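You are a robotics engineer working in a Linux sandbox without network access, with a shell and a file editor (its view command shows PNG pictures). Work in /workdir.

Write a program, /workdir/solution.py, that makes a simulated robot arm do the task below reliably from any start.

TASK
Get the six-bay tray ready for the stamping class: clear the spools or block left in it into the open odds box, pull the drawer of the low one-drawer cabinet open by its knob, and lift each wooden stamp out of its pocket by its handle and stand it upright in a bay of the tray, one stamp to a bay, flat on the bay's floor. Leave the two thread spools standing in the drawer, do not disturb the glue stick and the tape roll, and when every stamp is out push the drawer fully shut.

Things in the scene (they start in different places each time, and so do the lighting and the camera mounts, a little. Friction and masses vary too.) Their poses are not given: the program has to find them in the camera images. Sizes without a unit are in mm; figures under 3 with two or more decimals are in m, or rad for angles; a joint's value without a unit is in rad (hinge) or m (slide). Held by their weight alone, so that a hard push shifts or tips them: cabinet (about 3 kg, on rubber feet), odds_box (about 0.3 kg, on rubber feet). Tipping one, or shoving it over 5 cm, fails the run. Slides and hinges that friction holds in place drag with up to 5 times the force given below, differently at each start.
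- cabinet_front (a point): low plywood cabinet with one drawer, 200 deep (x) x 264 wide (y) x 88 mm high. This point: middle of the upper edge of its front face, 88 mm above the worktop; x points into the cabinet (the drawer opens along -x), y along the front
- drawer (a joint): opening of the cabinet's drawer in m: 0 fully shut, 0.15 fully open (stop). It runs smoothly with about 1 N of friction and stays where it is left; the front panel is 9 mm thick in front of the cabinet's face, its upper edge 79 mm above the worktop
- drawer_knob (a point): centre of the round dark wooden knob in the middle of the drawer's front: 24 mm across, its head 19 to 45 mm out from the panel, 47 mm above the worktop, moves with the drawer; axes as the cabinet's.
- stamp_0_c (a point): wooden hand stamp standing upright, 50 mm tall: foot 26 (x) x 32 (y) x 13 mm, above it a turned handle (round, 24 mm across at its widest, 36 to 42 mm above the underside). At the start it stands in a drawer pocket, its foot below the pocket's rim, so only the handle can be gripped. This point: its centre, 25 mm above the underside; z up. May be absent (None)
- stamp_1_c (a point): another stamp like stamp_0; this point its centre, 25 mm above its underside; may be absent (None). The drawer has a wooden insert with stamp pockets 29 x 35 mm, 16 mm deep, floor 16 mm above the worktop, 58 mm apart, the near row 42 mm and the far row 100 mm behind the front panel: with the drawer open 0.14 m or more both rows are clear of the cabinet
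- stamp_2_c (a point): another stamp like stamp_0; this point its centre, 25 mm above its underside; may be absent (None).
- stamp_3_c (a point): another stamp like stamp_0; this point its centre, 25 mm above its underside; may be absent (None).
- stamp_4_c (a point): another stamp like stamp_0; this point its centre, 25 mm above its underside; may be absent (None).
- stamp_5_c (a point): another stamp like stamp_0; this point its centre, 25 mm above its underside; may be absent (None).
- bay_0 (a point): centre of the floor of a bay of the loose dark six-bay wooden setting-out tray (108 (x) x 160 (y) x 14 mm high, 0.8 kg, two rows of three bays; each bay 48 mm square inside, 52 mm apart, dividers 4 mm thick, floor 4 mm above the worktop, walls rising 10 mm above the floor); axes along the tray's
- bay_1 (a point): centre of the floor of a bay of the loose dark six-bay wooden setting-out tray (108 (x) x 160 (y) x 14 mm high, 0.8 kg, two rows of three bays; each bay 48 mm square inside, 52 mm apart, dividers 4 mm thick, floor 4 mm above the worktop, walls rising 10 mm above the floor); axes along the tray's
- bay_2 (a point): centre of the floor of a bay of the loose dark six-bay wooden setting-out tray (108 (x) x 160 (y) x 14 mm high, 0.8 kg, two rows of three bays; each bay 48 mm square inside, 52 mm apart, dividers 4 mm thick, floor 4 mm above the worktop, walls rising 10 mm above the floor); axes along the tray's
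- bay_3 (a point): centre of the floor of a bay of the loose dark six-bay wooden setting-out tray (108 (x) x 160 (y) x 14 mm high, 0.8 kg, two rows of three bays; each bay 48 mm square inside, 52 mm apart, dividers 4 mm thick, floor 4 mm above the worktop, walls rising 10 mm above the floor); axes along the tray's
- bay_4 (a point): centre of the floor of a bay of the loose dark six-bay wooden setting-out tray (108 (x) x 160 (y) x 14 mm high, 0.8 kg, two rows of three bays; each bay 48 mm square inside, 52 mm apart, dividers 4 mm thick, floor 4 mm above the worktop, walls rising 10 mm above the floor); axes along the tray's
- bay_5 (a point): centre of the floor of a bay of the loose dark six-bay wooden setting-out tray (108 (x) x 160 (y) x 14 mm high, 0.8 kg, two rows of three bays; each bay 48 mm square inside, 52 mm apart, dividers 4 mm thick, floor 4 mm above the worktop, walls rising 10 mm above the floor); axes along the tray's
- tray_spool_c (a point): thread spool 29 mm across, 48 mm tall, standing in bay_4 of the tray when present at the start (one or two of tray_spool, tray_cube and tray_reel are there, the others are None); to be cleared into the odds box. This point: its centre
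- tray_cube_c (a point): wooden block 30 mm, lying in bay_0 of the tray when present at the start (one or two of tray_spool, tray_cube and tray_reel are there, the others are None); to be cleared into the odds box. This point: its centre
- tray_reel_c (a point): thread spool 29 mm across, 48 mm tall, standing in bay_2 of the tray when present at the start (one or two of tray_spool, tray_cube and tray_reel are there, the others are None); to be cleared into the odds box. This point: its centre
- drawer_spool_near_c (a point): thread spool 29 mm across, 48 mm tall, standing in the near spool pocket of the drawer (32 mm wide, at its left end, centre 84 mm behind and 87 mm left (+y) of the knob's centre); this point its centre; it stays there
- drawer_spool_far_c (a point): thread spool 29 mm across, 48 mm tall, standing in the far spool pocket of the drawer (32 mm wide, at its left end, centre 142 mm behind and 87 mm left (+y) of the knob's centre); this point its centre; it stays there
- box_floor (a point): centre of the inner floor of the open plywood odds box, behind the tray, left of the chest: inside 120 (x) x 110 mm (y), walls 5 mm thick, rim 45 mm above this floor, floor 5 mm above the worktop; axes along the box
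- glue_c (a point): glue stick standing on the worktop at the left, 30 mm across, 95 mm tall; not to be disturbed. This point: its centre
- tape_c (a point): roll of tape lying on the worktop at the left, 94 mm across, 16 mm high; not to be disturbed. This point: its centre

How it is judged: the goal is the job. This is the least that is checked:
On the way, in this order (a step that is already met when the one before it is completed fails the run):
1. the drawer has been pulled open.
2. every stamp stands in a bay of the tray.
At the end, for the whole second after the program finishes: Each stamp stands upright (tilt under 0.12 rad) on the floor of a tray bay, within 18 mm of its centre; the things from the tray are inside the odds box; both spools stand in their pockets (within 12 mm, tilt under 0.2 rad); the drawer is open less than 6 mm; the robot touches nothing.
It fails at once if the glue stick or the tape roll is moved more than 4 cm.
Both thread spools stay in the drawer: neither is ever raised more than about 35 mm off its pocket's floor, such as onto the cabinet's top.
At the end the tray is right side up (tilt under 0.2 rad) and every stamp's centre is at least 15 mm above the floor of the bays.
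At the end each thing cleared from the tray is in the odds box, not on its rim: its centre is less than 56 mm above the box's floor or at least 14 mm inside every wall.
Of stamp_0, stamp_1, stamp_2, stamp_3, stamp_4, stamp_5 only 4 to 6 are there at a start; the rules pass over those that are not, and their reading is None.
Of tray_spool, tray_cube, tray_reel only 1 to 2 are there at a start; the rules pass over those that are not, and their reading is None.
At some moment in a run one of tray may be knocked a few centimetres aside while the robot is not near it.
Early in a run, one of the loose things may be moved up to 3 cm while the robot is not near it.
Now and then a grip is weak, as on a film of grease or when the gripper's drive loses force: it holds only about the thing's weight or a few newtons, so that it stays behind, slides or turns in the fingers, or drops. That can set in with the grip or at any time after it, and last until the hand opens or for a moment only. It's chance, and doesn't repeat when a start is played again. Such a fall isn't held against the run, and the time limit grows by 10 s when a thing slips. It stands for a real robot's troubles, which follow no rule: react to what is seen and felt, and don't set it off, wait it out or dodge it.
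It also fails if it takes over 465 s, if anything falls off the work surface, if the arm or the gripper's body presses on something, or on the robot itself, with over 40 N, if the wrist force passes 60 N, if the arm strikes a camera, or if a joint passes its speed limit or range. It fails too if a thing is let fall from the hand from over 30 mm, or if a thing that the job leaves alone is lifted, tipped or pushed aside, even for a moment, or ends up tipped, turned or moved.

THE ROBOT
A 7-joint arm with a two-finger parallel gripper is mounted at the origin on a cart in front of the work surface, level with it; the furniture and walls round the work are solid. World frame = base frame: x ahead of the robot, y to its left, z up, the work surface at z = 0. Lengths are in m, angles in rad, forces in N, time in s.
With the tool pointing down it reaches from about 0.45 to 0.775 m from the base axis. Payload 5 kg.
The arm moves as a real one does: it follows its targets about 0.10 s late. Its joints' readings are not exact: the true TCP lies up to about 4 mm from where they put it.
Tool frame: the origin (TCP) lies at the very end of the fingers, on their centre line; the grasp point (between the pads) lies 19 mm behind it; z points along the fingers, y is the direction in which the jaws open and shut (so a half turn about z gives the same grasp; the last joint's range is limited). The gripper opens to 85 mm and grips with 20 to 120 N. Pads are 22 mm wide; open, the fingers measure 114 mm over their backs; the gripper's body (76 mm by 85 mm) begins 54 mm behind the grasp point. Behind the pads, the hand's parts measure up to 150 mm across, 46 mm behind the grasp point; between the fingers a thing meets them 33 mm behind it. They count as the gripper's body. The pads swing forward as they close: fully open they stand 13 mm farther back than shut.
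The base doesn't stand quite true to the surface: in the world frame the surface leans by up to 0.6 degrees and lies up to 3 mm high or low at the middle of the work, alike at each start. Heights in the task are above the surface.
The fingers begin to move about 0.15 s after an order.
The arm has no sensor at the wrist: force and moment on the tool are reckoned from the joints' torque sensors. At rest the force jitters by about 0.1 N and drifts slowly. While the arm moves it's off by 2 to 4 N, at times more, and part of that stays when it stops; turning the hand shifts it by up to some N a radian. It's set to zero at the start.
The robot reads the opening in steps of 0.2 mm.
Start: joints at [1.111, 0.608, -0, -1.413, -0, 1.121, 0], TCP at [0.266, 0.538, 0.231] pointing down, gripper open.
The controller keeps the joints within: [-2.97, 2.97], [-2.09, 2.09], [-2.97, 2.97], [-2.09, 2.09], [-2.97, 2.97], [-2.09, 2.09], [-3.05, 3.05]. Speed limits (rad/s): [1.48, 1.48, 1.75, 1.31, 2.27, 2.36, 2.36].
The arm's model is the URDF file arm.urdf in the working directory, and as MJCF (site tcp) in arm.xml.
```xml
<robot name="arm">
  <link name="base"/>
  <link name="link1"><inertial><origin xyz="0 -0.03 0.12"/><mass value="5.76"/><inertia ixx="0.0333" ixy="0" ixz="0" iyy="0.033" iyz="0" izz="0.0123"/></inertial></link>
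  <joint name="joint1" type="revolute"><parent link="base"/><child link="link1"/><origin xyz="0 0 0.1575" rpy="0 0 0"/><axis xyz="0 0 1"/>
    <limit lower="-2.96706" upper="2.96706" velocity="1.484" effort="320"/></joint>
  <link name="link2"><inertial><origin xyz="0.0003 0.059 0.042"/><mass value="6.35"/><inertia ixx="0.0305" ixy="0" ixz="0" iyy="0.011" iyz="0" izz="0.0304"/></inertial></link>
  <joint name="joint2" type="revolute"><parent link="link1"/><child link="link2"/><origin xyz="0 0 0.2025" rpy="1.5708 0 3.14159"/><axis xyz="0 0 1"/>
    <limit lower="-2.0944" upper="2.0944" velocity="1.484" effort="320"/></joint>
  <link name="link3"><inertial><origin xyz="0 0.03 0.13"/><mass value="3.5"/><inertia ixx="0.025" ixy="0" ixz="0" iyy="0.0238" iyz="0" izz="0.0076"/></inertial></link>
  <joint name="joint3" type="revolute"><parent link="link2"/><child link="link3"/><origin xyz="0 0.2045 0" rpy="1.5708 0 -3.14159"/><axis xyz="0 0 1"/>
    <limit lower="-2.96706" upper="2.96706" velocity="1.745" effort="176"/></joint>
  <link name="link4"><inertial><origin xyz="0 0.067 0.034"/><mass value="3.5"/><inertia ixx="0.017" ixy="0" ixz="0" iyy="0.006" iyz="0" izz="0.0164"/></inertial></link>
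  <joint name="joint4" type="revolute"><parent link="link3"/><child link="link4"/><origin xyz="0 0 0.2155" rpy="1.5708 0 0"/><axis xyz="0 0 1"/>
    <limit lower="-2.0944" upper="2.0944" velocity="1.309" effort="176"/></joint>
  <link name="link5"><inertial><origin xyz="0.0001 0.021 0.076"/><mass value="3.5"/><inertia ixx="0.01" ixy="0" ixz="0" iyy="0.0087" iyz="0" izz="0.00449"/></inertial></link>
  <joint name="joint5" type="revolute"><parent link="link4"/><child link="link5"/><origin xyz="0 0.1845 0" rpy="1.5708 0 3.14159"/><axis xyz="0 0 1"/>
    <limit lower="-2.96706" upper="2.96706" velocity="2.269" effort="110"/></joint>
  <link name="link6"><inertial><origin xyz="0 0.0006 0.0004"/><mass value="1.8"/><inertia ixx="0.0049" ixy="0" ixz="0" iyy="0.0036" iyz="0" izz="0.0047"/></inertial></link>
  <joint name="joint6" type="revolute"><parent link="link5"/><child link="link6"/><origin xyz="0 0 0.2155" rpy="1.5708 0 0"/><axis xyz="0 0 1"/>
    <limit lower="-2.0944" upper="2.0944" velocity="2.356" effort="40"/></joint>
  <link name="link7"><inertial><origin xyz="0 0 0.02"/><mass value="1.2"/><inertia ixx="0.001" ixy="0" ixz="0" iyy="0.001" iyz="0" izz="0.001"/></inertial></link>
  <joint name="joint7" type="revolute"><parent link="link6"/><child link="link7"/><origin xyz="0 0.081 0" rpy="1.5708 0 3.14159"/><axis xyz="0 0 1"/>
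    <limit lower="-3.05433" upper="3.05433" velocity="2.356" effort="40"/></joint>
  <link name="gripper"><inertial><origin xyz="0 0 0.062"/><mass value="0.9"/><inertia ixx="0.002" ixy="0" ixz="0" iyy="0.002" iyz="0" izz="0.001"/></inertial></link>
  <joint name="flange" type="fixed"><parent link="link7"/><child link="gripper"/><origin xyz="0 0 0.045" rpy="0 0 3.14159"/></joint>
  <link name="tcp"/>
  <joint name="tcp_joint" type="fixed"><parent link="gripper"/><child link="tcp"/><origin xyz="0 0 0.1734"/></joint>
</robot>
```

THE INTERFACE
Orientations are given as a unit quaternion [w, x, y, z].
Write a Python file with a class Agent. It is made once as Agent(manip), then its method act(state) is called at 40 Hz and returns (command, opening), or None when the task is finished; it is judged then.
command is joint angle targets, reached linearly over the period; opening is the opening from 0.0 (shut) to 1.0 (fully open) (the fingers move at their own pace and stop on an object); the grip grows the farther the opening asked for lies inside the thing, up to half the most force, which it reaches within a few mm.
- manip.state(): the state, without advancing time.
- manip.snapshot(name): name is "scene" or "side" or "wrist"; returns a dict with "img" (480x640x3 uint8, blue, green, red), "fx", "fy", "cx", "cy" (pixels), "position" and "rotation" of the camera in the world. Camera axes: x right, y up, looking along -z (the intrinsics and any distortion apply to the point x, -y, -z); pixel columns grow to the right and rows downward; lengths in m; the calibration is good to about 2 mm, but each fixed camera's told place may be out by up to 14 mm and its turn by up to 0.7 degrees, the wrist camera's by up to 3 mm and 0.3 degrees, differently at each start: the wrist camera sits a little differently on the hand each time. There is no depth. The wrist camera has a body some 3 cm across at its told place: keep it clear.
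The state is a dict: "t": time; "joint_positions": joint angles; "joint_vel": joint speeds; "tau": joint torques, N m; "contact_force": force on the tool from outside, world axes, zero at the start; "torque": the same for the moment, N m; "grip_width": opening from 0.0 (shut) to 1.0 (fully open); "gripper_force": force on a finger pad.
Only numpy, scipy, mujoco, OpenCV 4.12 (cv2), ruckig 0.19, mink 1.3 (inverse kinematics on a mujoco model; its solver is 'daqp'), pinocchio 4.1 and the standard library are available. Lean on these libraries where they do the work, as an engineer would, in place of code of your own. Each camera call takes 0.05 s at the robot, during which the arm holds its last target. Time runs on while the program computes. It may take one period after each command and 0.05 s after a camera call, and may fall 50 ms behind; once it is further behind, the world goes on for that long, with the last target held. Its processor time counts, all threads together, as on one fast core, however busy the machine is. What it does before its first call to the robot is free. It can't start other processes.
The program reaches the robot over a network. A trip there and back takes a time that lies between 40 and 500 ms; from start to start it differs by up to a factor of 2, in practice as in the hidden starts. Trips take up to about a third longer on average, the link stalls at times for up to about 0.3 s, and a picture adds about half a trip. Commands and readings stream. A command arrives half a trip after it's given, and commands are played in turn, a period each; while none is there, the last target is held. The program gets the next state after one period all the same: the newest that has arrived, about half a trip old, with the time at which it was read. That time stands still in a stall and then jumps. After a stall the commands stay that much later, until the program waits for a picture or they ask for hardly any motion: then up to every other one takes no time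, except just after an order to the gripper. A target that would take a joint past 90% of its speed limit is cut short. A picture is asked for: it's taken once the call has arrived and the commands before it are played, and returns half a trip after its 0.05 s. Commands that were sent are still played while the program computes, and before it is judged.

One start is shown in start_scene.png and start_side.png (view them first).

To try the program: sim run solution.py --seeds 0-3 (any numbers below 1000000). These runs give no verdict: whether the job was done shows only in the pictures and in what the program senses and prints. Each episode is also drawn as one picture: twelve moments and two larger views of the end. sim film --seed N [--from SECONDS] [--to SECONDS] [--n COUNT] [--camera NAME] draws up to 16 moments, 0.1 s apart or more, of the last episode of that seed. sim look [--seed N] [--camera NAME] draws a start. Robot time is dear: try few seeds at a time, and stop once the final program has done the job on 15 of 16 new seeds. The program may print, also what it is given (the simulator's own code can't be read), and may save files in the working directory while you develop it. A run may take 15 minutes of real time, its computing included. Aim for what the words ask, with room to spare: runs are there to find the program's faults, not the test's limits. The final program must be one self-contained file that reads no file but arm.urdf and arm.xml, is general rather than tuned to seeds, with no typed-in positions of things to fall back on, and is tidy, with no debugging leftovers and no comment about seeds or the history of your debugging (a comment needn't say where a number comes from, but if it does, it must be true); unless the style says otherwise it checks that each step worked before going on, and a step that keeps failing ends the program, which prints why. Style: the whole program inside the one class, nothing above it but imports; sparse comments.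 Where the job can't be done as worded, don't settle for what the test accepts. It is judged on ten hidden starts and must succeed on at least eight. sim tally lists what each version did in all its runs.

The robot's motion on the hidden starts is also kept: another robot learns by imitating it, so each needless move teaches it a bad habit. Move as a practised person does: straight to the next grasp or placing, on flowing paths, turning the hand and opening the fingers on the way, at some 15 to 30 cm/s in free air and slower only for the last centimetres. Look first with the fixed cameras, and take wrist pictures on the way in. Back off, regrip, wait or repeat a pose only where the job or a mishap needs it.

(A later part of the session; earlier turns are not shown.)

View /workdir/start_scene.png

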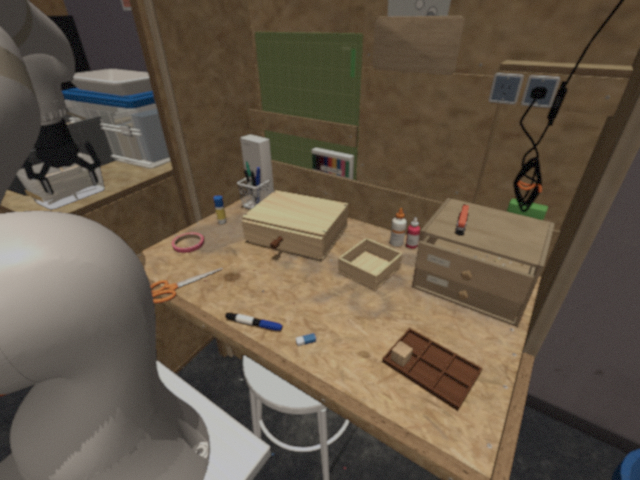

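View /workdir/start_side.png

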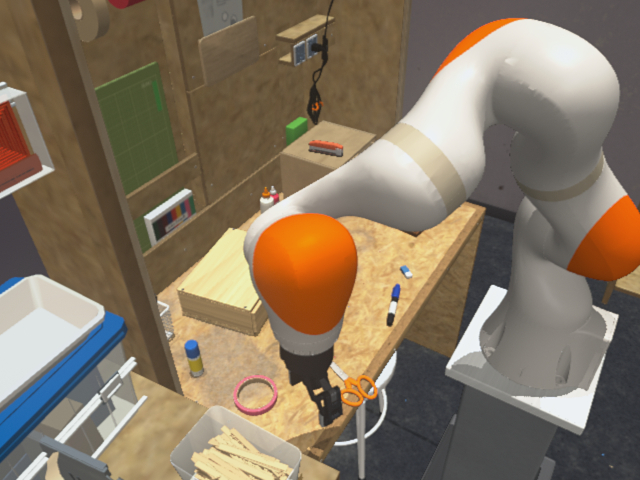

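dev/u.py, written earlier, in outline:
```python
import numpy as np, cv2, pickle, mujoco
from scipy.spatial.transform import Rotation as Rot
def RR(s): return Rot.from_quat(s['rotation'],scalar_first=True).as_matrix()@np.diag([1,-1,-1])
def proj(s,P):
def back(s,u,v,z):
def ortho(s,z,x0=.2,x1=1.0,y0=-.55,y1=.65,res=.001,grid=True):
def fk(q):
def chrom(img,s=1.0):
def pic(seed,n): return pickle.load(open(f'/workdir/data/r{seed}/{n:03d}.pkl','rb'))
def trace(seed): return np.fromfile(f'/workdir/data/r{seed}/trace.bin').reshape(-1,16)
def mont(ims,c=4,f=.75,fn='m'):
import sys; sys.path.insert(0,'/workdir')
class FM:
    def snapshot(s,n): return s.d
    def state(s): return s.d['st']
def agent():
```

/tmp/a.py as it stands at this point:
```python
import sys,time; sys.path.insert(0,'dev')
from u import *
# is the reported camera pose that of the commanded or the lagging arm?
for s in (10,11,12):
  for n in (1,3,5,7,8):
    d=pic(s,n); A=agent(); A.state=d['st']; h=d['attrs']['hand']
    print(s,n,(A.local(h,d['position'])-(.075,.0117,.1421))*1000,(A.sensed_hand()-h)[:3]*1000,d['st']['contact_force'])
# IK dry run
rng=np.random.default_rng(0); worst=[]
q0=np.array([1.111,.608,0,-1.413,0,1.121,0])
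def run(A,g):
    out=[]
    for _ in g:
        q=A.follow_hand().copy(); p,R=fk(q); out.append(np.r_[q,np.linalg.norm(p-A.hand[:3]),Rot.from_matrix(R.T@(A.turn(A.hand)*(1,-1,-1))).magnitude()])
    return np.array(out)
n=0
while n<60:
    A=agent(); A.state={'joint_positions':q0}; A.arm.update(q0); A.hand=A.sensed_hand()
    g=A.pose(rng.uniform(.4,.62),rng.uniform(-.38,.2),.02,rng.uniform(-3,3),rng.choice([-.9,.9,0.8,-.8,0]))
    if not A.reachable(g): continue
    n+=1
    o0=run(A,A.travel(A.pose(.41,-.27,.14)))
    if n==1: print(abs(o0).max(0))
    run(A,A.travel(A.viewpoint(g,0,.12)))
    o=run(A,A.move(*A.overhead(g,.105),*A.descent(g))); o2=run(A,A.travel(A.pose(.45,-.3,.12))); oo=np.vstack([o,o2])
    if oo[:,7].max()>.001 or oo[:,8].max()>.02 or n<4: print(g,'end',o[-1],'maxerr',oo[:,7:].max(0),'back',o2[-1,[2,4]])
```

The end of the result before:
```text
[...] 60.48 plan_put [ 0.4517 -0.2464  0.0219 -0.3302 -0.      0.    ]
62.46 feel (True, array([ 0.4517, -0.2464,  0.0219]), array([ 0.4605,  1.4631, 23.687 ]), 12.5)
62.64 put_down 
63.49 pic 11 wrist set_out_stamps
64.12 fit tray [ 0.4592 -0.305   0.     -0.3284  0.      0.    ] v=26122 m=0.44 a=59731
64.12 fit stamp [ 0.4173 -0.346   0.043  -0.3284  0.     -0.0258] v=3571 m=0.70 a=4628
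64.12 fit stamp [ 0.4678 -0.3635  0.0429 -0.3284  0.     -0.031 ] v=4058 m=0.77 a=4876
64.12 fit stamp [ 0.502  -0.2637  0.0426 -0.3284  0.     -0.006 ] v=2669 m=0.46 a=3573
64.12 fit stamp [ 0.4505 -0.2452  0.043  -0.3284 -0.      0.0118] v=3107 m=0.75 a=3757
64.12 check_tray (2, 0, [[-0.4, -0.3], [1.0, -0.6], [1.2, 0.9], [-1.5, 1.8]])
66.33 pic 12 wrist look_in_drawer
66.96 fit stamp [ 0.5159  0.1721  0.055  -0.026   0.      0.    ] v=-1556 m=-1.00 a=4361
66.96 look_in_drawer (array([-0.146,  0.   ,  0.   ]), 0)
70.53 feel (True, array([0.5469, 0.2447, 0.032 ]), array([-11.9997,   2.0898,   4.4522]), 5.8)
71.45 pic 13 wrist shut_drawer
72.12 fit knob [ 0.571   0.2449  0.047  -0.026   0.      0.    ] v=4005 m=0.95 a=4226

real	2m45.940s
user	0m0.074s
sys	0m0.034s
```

```bash
cd /workdir; for s in 13 14 15; do echo == $s; grep -v -e plan_ -e 'fit tray' data/r$s/log.txt | cut -c1-150; done; cat > /tmp/a.py <<'E'
import sys,time,glob; sys.path.insert(0,'dev')
from u import *
last=lambda s:len(glob.glob(f'data/r{s}/*.pkl'))-1
mont([cv2.putText(pic(s,n)['img'].copy(),f'{s}/{n}',(5,25),0,.8,(255,0,0),2) for s,n in [(12,6),(12,8),(12,9),(12,12),(14,3),(15,4),(15,5),(15,6),(15,7),(15,last(15)-2),(15,last(15)-1),(15,last(15))]])
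T=trace(13)
for r in T[-300::10]: print('%.2f'%r[0],r[1].round(4),r[8:11],r[11:14].round(1))
E
python /tmp/a.py
```

View /workdir/pics/m.png

```text
== 13
0.00 pic 0 scene survey
0.45 find_rim ('odds box', array([ 0.6593, -0.0645,  0.    ,  0.08  ,  0.    ,  0.    ]))
0.45 find_rim ('cabinet', array([0.753, 0.237, 0.   , 0.   , 0.   , 0.   ]))
4.20 pic 1 wrist clear_tray
4.89 correct_camera [-0.     -0.      0.0019]
4.89 fit block [ 0.4486 -0.2718  0.019  -0.2299  0.      0.    ] v=2417 m=0.65 a=3701
4.89 fit spool [ 0.4502 -0.2711  0.028  -0.4169  0.      0.    ] v=2993 m=0.97 a=3219
8.68 carry ('', 27.7, 28.1)
8.68 pic 2 wrist put_in_box
9.41 find_rim ('odds box', array([ 0.6629, -0.0717,  0.    ,  0.08  ,  0.    ,  0.    ]))
10.67 put_down 
12.76 pic 3 wrist open_drawer
13.39 correct_camera [0.0023 0.0018 0.0019]
13.39 fit knob [0.6137 0.2326 0.047  0.     0.     0.    ] v=3360 m=0.96 a=3514
13.39 square_to_panel [ 0.6137  0.2326  0.047  -0.002   0.      0.    ]
17.54 pic 4 wrist look_in_drawer
18.36 fit stamp [ 0.5513  0.2038  0.055  -0.002   0.      0.    ] v=2911 m=0.54 a=4107
18.36 fit stamp [ 0.6105  0.2036  0.055  -0.002   0.      0.    ] v=3007 m=0.32 a=3982
18.36 fit stamp [ 0.5519  0.2623  0.055  -0.002   0.      0.    ] v=3027 m=0.50 a=4433
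18.36 fit stamp [ 0.6106  0.2623  0.055  -0.002   0.      0.    ] v=3592 m=0.66 a=4459
18.36 look_in_drawer (array([-0.1445,  0.    ,  0.    ]), 3)
22.63 carry ('', 26.0, 22.2)
22.63 pic 5 wrist put_in_tray
23.43 fit stamp [ 0.4302 -0.317   0.138  -0.417   0.      0.    ] v=7937 m=0.78 a=9993
23.43 fit stamp [ 0.4301 -0.3165  0.1369 -0.417   0.0088 -0.0149] v=8142 m=0.82 a=9710
23.43 check_hold [0.    0.    0.018 0.    0.    0.   ]
23.43 check_tray (6, 0, [])
25.16 feel (True, array([ 0.4332, -0.317 ,  0.0249]), array([-2.7742,  0.5709, 15.1075]), 12.0)
25.27 put_down 
32.30 carry ('', 26.1, 22.2)
32.30 pic 6 wrist put_in_tray
33.09 fit stamp [ 0.3862 -0.2941  0.1416 -0.4163  0.     -0.006 ] v=7716 m=0.70 a=10127
33.09 fit stamp [ 0.3821 -0.2925  0.1327 -0.4163 -0.0239 -0.0058] v=8101 m=0.81 a=9504
33.09 check_hold [-0.      0.      0.0217  0.      0.     -0.006 ]
33.09 fit stamp [ 0.4336 -0.3179  0.0429 -0.4158  0.     -0.0126] v=2799 m=0.47 a=3580
33.09 check_tray (5, 0, [[0.1, 0.1]])
34.62 feel (True, array([ 0.3859, -0.297 ,  0.0213]), array([-2.3586,  0.9463, 25.8891]), 12.6)
34.81 put_down 
41.76 carry ('', 26.0, 22.2)
41.76 pic 7 wrist put_in_tray
42.50 fit stamp [ 0.455  -0.2684  0.1418 -0.4158  0.     -0.0011] v=7471 m=0.71 a=10150
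42.50 fit stamp [ 0.4545 -0.2676  0.1392 -0.4158  0.0274 -0.0057] v=7922 m=0.81 a=9596
42.50 check_hold [-0.      0.      0.0218  0.     -0.     -0.0011]
42.50 fit stamp [ 0.4326 -0.3171  0.0429 -0.4165  0.      0.0062] v=3216 m=0.68 a=4129
42.50 check_tray (4, 0, [[-0.0, 0.0], [0.3, -0.3]])
44.44 feel (True, array([ 0.4744, -0.2216,  0.0212]), array([-2.1768, -0.6123, 25.8268]), 12.7)
44.59 put_down 
45.66 pic 8 wrist set_out_stamps
46.38 fit stamp [ 0.3832 -0.2967  0.043  -0.4171  0.     -0.0322] v=3409 m=0.65 a=4658
46.38 fit stamp [ 0.4321 -0.3185  0.0429 -0.4171  0.     -0.0576] v=3862 m=0.71 a=4873
46.38 fit stamp [ 0.4731 -0.2217  0.043  -0.4171  0.     -0.0446] v=2793 m=0.56 a=3620
46.38 check_tray (3, 0, [[-1.5, -1.0], [0.1, -1.1], [-1.7, -0.0]])
48.43 pic 9 wrist look_in_drawer
49.17 fit stamp [ 0.5608  0.1544  0.055  -0.002   0.      0.    ] v=-107 m=-1.00 a=4488
49.17 fit stamp [ 0.6103  0.2036  0.055  -0.002   0.      0.    ] v=2991 m=0.31 a=3979
49.17 look_in_drawer (array([-0.145,  0.   ,  0.   ]), 0)
62.04 feel (False, array([0.5894, 0.2326, 0.032 ]), array([-8.5319,  4.7736,  0.596 ]), 3.9)
== 14
0.00 pic 0 scene survey
0.44 find_rim ('odds box', array([ 0.6462, -0.0713,  0.    , -0.16  ,  0.    ,  0.    ]))
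0.44 find_rim ('cabinet', array([0.751 , 0.2128, 0.    , 0.16  , 0.    , 0.    ]))
4.24 pic 1 wrist clear_tray
5.03 correct_camera [-0.      0.      0.0047]
5.03 fit block [ 0.4727 -0.3007  0.019   0.6697  0.      0.    ] v=2345 m=0.64 a=3684
5.03 fit spool [ 0.4759 -0.2974  0.028   0.1557  0.      0.    ] v=3050 m=0.99 a=3293
8.70 carry ('', 27.7, 28.1)
8.70 pic 2 wrist put_in_box
9.39 find_rim ('odds box', array([ 0.648 , -0.0883,  0.    , -0.16  ,  0.    ,  0.    ]))
10.77 put_down 
12.68 pic 3 wrist open_drawer
13.40 correct_camera [0.0046 0.0009 0.0047]
13.40 fit knob [0.613  0.1667 0.047  0.16   0.     0.    ] v=430 m=0.13 a=3380
== 15
0.00 pic 0 scene survey
0.52 find_rim ('odds box', array([ 0.6365, -0.0772,  0.    ,  0.12  ,  0.    ,  0.    ]))
0.52 find_rim ('cabinet', array([ 0.735 ,  0.2228,  0.    , -0.04  ,  0.    ,  0.    ]))
4.51 pic 1 wrist clear_tray
5.42 correct_camera [-0.     -0.      0.0022]
5.42 fit block [ 0.4022 -0.39    0.019   0.3562  0.      0.    ] v=2161 m=0.57 a=3776
5.42 fit spool [ 0.4174 -0.3834  0.028  -0.1414  0.      0.    ] v=3180 m=0.59 a=3647
9.44 carry ('', 27.8, 28.1)
9.44 pic 2 wrist put_in_box
10.27 find_rim ('odds box', array([ 0.6491, -0.0656,  0.    ,  0.08  ,  0.    ,  0.    ]))
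11.64 put_down 
13.71 pic 3 wrist open_drawer
14.47 correct_camera [ 0.0024 -0.0023  0.0022]
14.47 fit knob [ 0.602   0.2378  0.047  -0.04    0.      0.    ] v=2944 m=0.83 a=3546
14.47 square_to_panel [ 0.602   0.2378  0.047  -0.058   0.      0.    ]
18.76 pic 4 wrist look_in_drawer
19.53 fit stamp [ 0.5371  0.1521  0.055  -0.058   0.      0.    ] v=-3897 m=-0.89 a=4593
19.53 fit stamp [ 0.5936  0.1496  0.055  -0.058   0.      0.    ] v=3353 m=0.60 a=4704
19.53 fit stamp [ 0.5375  0.2128  0.055  -0.058   0.      0.    ] v=2824 m=0.52 a=4088
19.53 fit stamp [ 0.5972  0.2091  0.055  -0.058   0.      0.    ] v=2871 m=0.32 a=3955
19.53 fit stamp [ 0.601   0.2681  0.055  -0.058   0.      0.    ] v=2774 m=0.36 a=4546
19.53 look_in_drawer (array([-0.1455, -0.    ,  0.    ]), 3)
24.24 carry ('', 26.0, 22.2)
24.24 pic 5 wrist put_in_tray
25.02 fit stamp [ 0.4684 -0.3899  0.1395 -0.1415  0.      0.009 ] v=7118 m=0.60 a=10460
25.02 fit stamp [ 0.4676 -0.3893  0.1373 -0.1415  0.0139 -0.0129] v=7490 m=0.68 a=9945
25.02 check_hold [-0.     0.     0.018  0.     0.     0.   ]
25.02 check_tray (6, 0, [])
26.65 feel (True, array([ 0.4695, -0.3936,  0.025 ]), array([-1.2618, -1.0947,  3.5149]), 11.8)
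26.82 put_down 
33.88 carry ('', 26.1, 22.2)
33.88 pic 6 wrist put_in_tray
34.72 fit stamp [ 0.4183 -0.3842  0.137  -0.1457  0.      0.0042] v=7453 m=0.65 a=10118
34.72 fit stamp [ 0.418  -0.3839  0.1366 -0.1457  0.0101 -0.0161] v=7613 m=0.68 a=9990
34.72 check_hold [-0.     0.     0.018  0.     0.    -0.   ]
34.72 fit stamp [ 0.469  -0.3942  0.043  -0.1413  0.     -0.0049] v=2447 m=0.33 a=3560
34.72 check_tray (5, 1, [])
36.46 feel (True, array([ 0.4191, -0.3871,  0.025 ]), array([-3.584 ,  0.2224, 16.9588]), 12.1)
36.64 put_down 
37.80 pic 7 wrist look_for_strays
38.52 fit stamp [ 0.4684 -0.3935  0.0398  0.0772  0.0165 -0.2292] v=1921 m=0.38 a=2782
38.52 fit stamp [ 0.4634 -0.3944  0.0132 -0.1469  1.8501  1.4646] v=1027 m=0.53 a=1920
38.52 fit stamp [ 0.4633 -0.3947  0.0132 -0.1757  1.8563 -0.1237] v=1020 m=0.54 a=1913
38.52 fit stamp [ 0.4619 -0.3947  0.0071  6.1321  1.8567 -0.1129] v=995 m=0.54 a=1860
39.39 pic 8 wrist look_for_strays
40.04 fit stamp [ 0.4685 -0.3932  0.0406  0.06    0.0066 -0.2095] v=4928 m=0.59 a=6512
40.04 fit stamp [ 0.4671 -0.3924  0.0327 -0.1336  1.7275  1.7176] v=2185 m=0.48 a=4614
40.04 fit stamp [ 0.464  -0.3905  0.0175 -0.04    1.8466 -0.056 ] v=1853 m=0.45 a=4353
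40.04 fit stamp [ 0.464  -0.3908  0.0174 -0.0418  1.8199 -0.0771] v=1865 m=0.46 a=4349
40.04 search namespace(kind='stamp', pose=array([ 0.4685, -0.3932,  0.0406,  0.06  ,  0.0066, -0.2095]), votes=np.float32(4927.586), area=np.int64(651
47.51 carry ('', 26.0, 22.2)
47.51 pic 9 wrist put_in_tray
48.20 fit stamp [ 0.4787 -0.3398  0.1429 -0.144   0.      0.0023] v=6942 m=0.63 a=10927
48.20 fit stamp [ 0.4775 -0.3392  0.1392 -0.144   0.0429 -0.0201] v=7642 m=0.76 a=10002
48.20 check_hold [-0.0012  0.0005  0.0193  0.      0.0428 -0.0201]
54.61 0.5894 [0.5887 0.233  0.0319] [-5.7  6.6  1.3]
54.83 0.5894 [0.5887 0.233  0.0319] [-5.8  6.6  1.3]
55.11 0.5894 [0.5887 0.233  0.0318] [-5.8  6.7  1.3]
55.36 0.5894 [0.5887 0.233  0.0318] [-5.8  6.6  1.3]
55.58 0.5894 [0.5887 0.233  0.0319] [-5.7  6.5  1.2]
55.87 0.5894 [0.5887 0.233  0.0318] [-5.8  6.5  1.2]
56.11 0.5894 [0.5887 0.233  0.0318] [-5.8  6.5  1.3]
56.33 0.5894 [0.5887 0.233  0.0319] [-5.7  6.5  1.2]
56.59 0.5894 [0.5887 0.233  0.0318] [-5.8  6.5  1.2]
56.85 0.5894 [0.5887 0.233  0.0318] [-5.8  6.5  1.2]
57.09 0.5894 [0.5887 0.233  0.0319] [-5.7  6.5  1.3]
57.33 0.5894 [0.5887 0.233  0.0319] [-5.8  6.5  1.4]
57.61 0.5894 [0.5887 0.233  0.0318] [-5.8  6.5  1.4]
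57.83 0.5894 [0.5887 0.233  0.0318] [-5.7  6.5  1.3]
58.12 0.5894 [0.5887 0.233  0.0319] [-5.7  6.5  1.4]
58.36 0.5894 [0.5887 0.233  0.0318] [-5.7  6.5  1.3]
58.58 0.5894 [0.5887 0.233  0.0319] [-5.8  6.5  1.4]
58.87 0.5894 [0.5887 0.233  0.0319] [-5.8  6.6  1.5]
59.10 0.5894 [0.5887 0.233  0.0318] [-5.8  6.5  1.4]
59.33 0.5894 [0.5887 0.233  0.0319] [-5.8  6.5  1.3]
59.61 0.5894 [0.5887 0.233  0.0318] [-5.8  6.5  1.4]
59.87 0.5894 [0.5887 0.233  0.0318] [-5.8  6.5  1.4]
60.07 0.5894 [0.5887 0.233  0.0319] [-5.9  6.5  1.4]
60.36 0.5894 [0.5887 0.233  0.0318] [-5.9  6.6  1.4]
60.58 0.5894 [0.5887 0.233  0.0318] [-5.9  6.6  1.3]
60.77 0.5894 [0.5887 0.233  0.0319] [-5.9  6.5  1.4]
61.06 0.5894 [0.5887 0.233  0.0319] [-5.9  6.5  1.3]
61.37 0.5894 [0.5887 0.233  0.0319] [-5.9  6.5  1.4]
61.59 0.5894 [0.5887 0.233  0.0318] [-5.9  6.5  1.2]
61.86 0.5894 [0.5887 0.233  0.0318] [-5.9  6.4  1.3]
```

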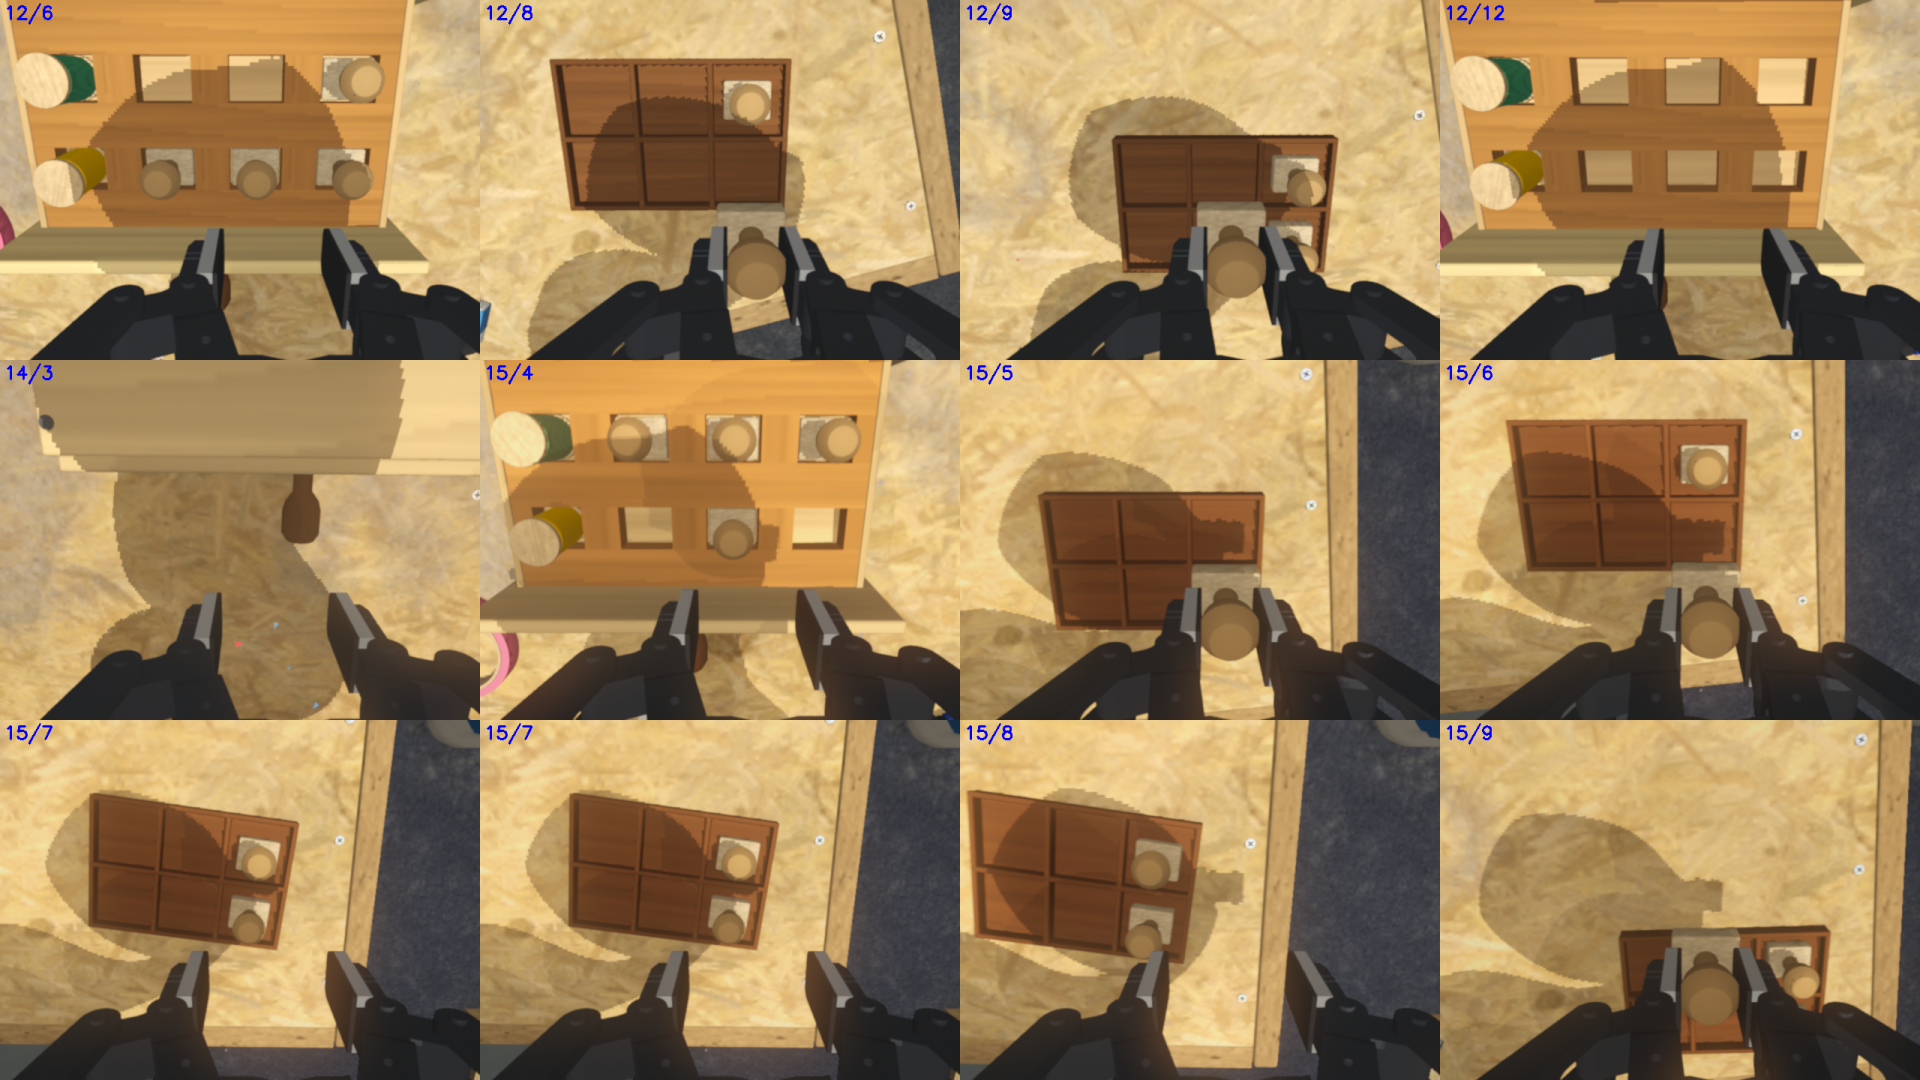

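```bash
cd /workdir; cat > /tmp/a.py <<'E'
import sys,time,glob; sys.path.insert(0,'dev')
from u import *
ims=[]
cm=lambda c,a,b:cv2.applyColorMap(np.clip((c-a)/(b-a)*255,0,255).astype(np.uint8),cv2.COLORMAP_TURBO)
for s,n in [(14,1),(14,3),(15,4),(15,7),(13,4)]:
    A=agent(); d=pic(s,n); v=load(A,d); w=A.worktop_redness['wrist']
    ims+=[d['img'],cm(v.warm-.35*v.yellow-w,-.1,.3),cm(v.warm,0,.7),cm(v.yellow,0,.8)]
    if (s,n)==(14,3): print(w,v.image[200,400],v.warm[200,400],v.yellow[200,400],v.image[250,300],v.warm[250,300],v.yellow[250,300],v.image[440,200])
mont(ims,4,.7)
E
python /tmp/a.py
```

View /workdir/pics/m.png

```text
0.14926913 [38.68   64.9686 93.9958] 0.43742558 0.5083318 [ 70.835  111.6218 140.4852] 0.30366513 0.44966316 [44.0786 42.7278 43.9336]
```

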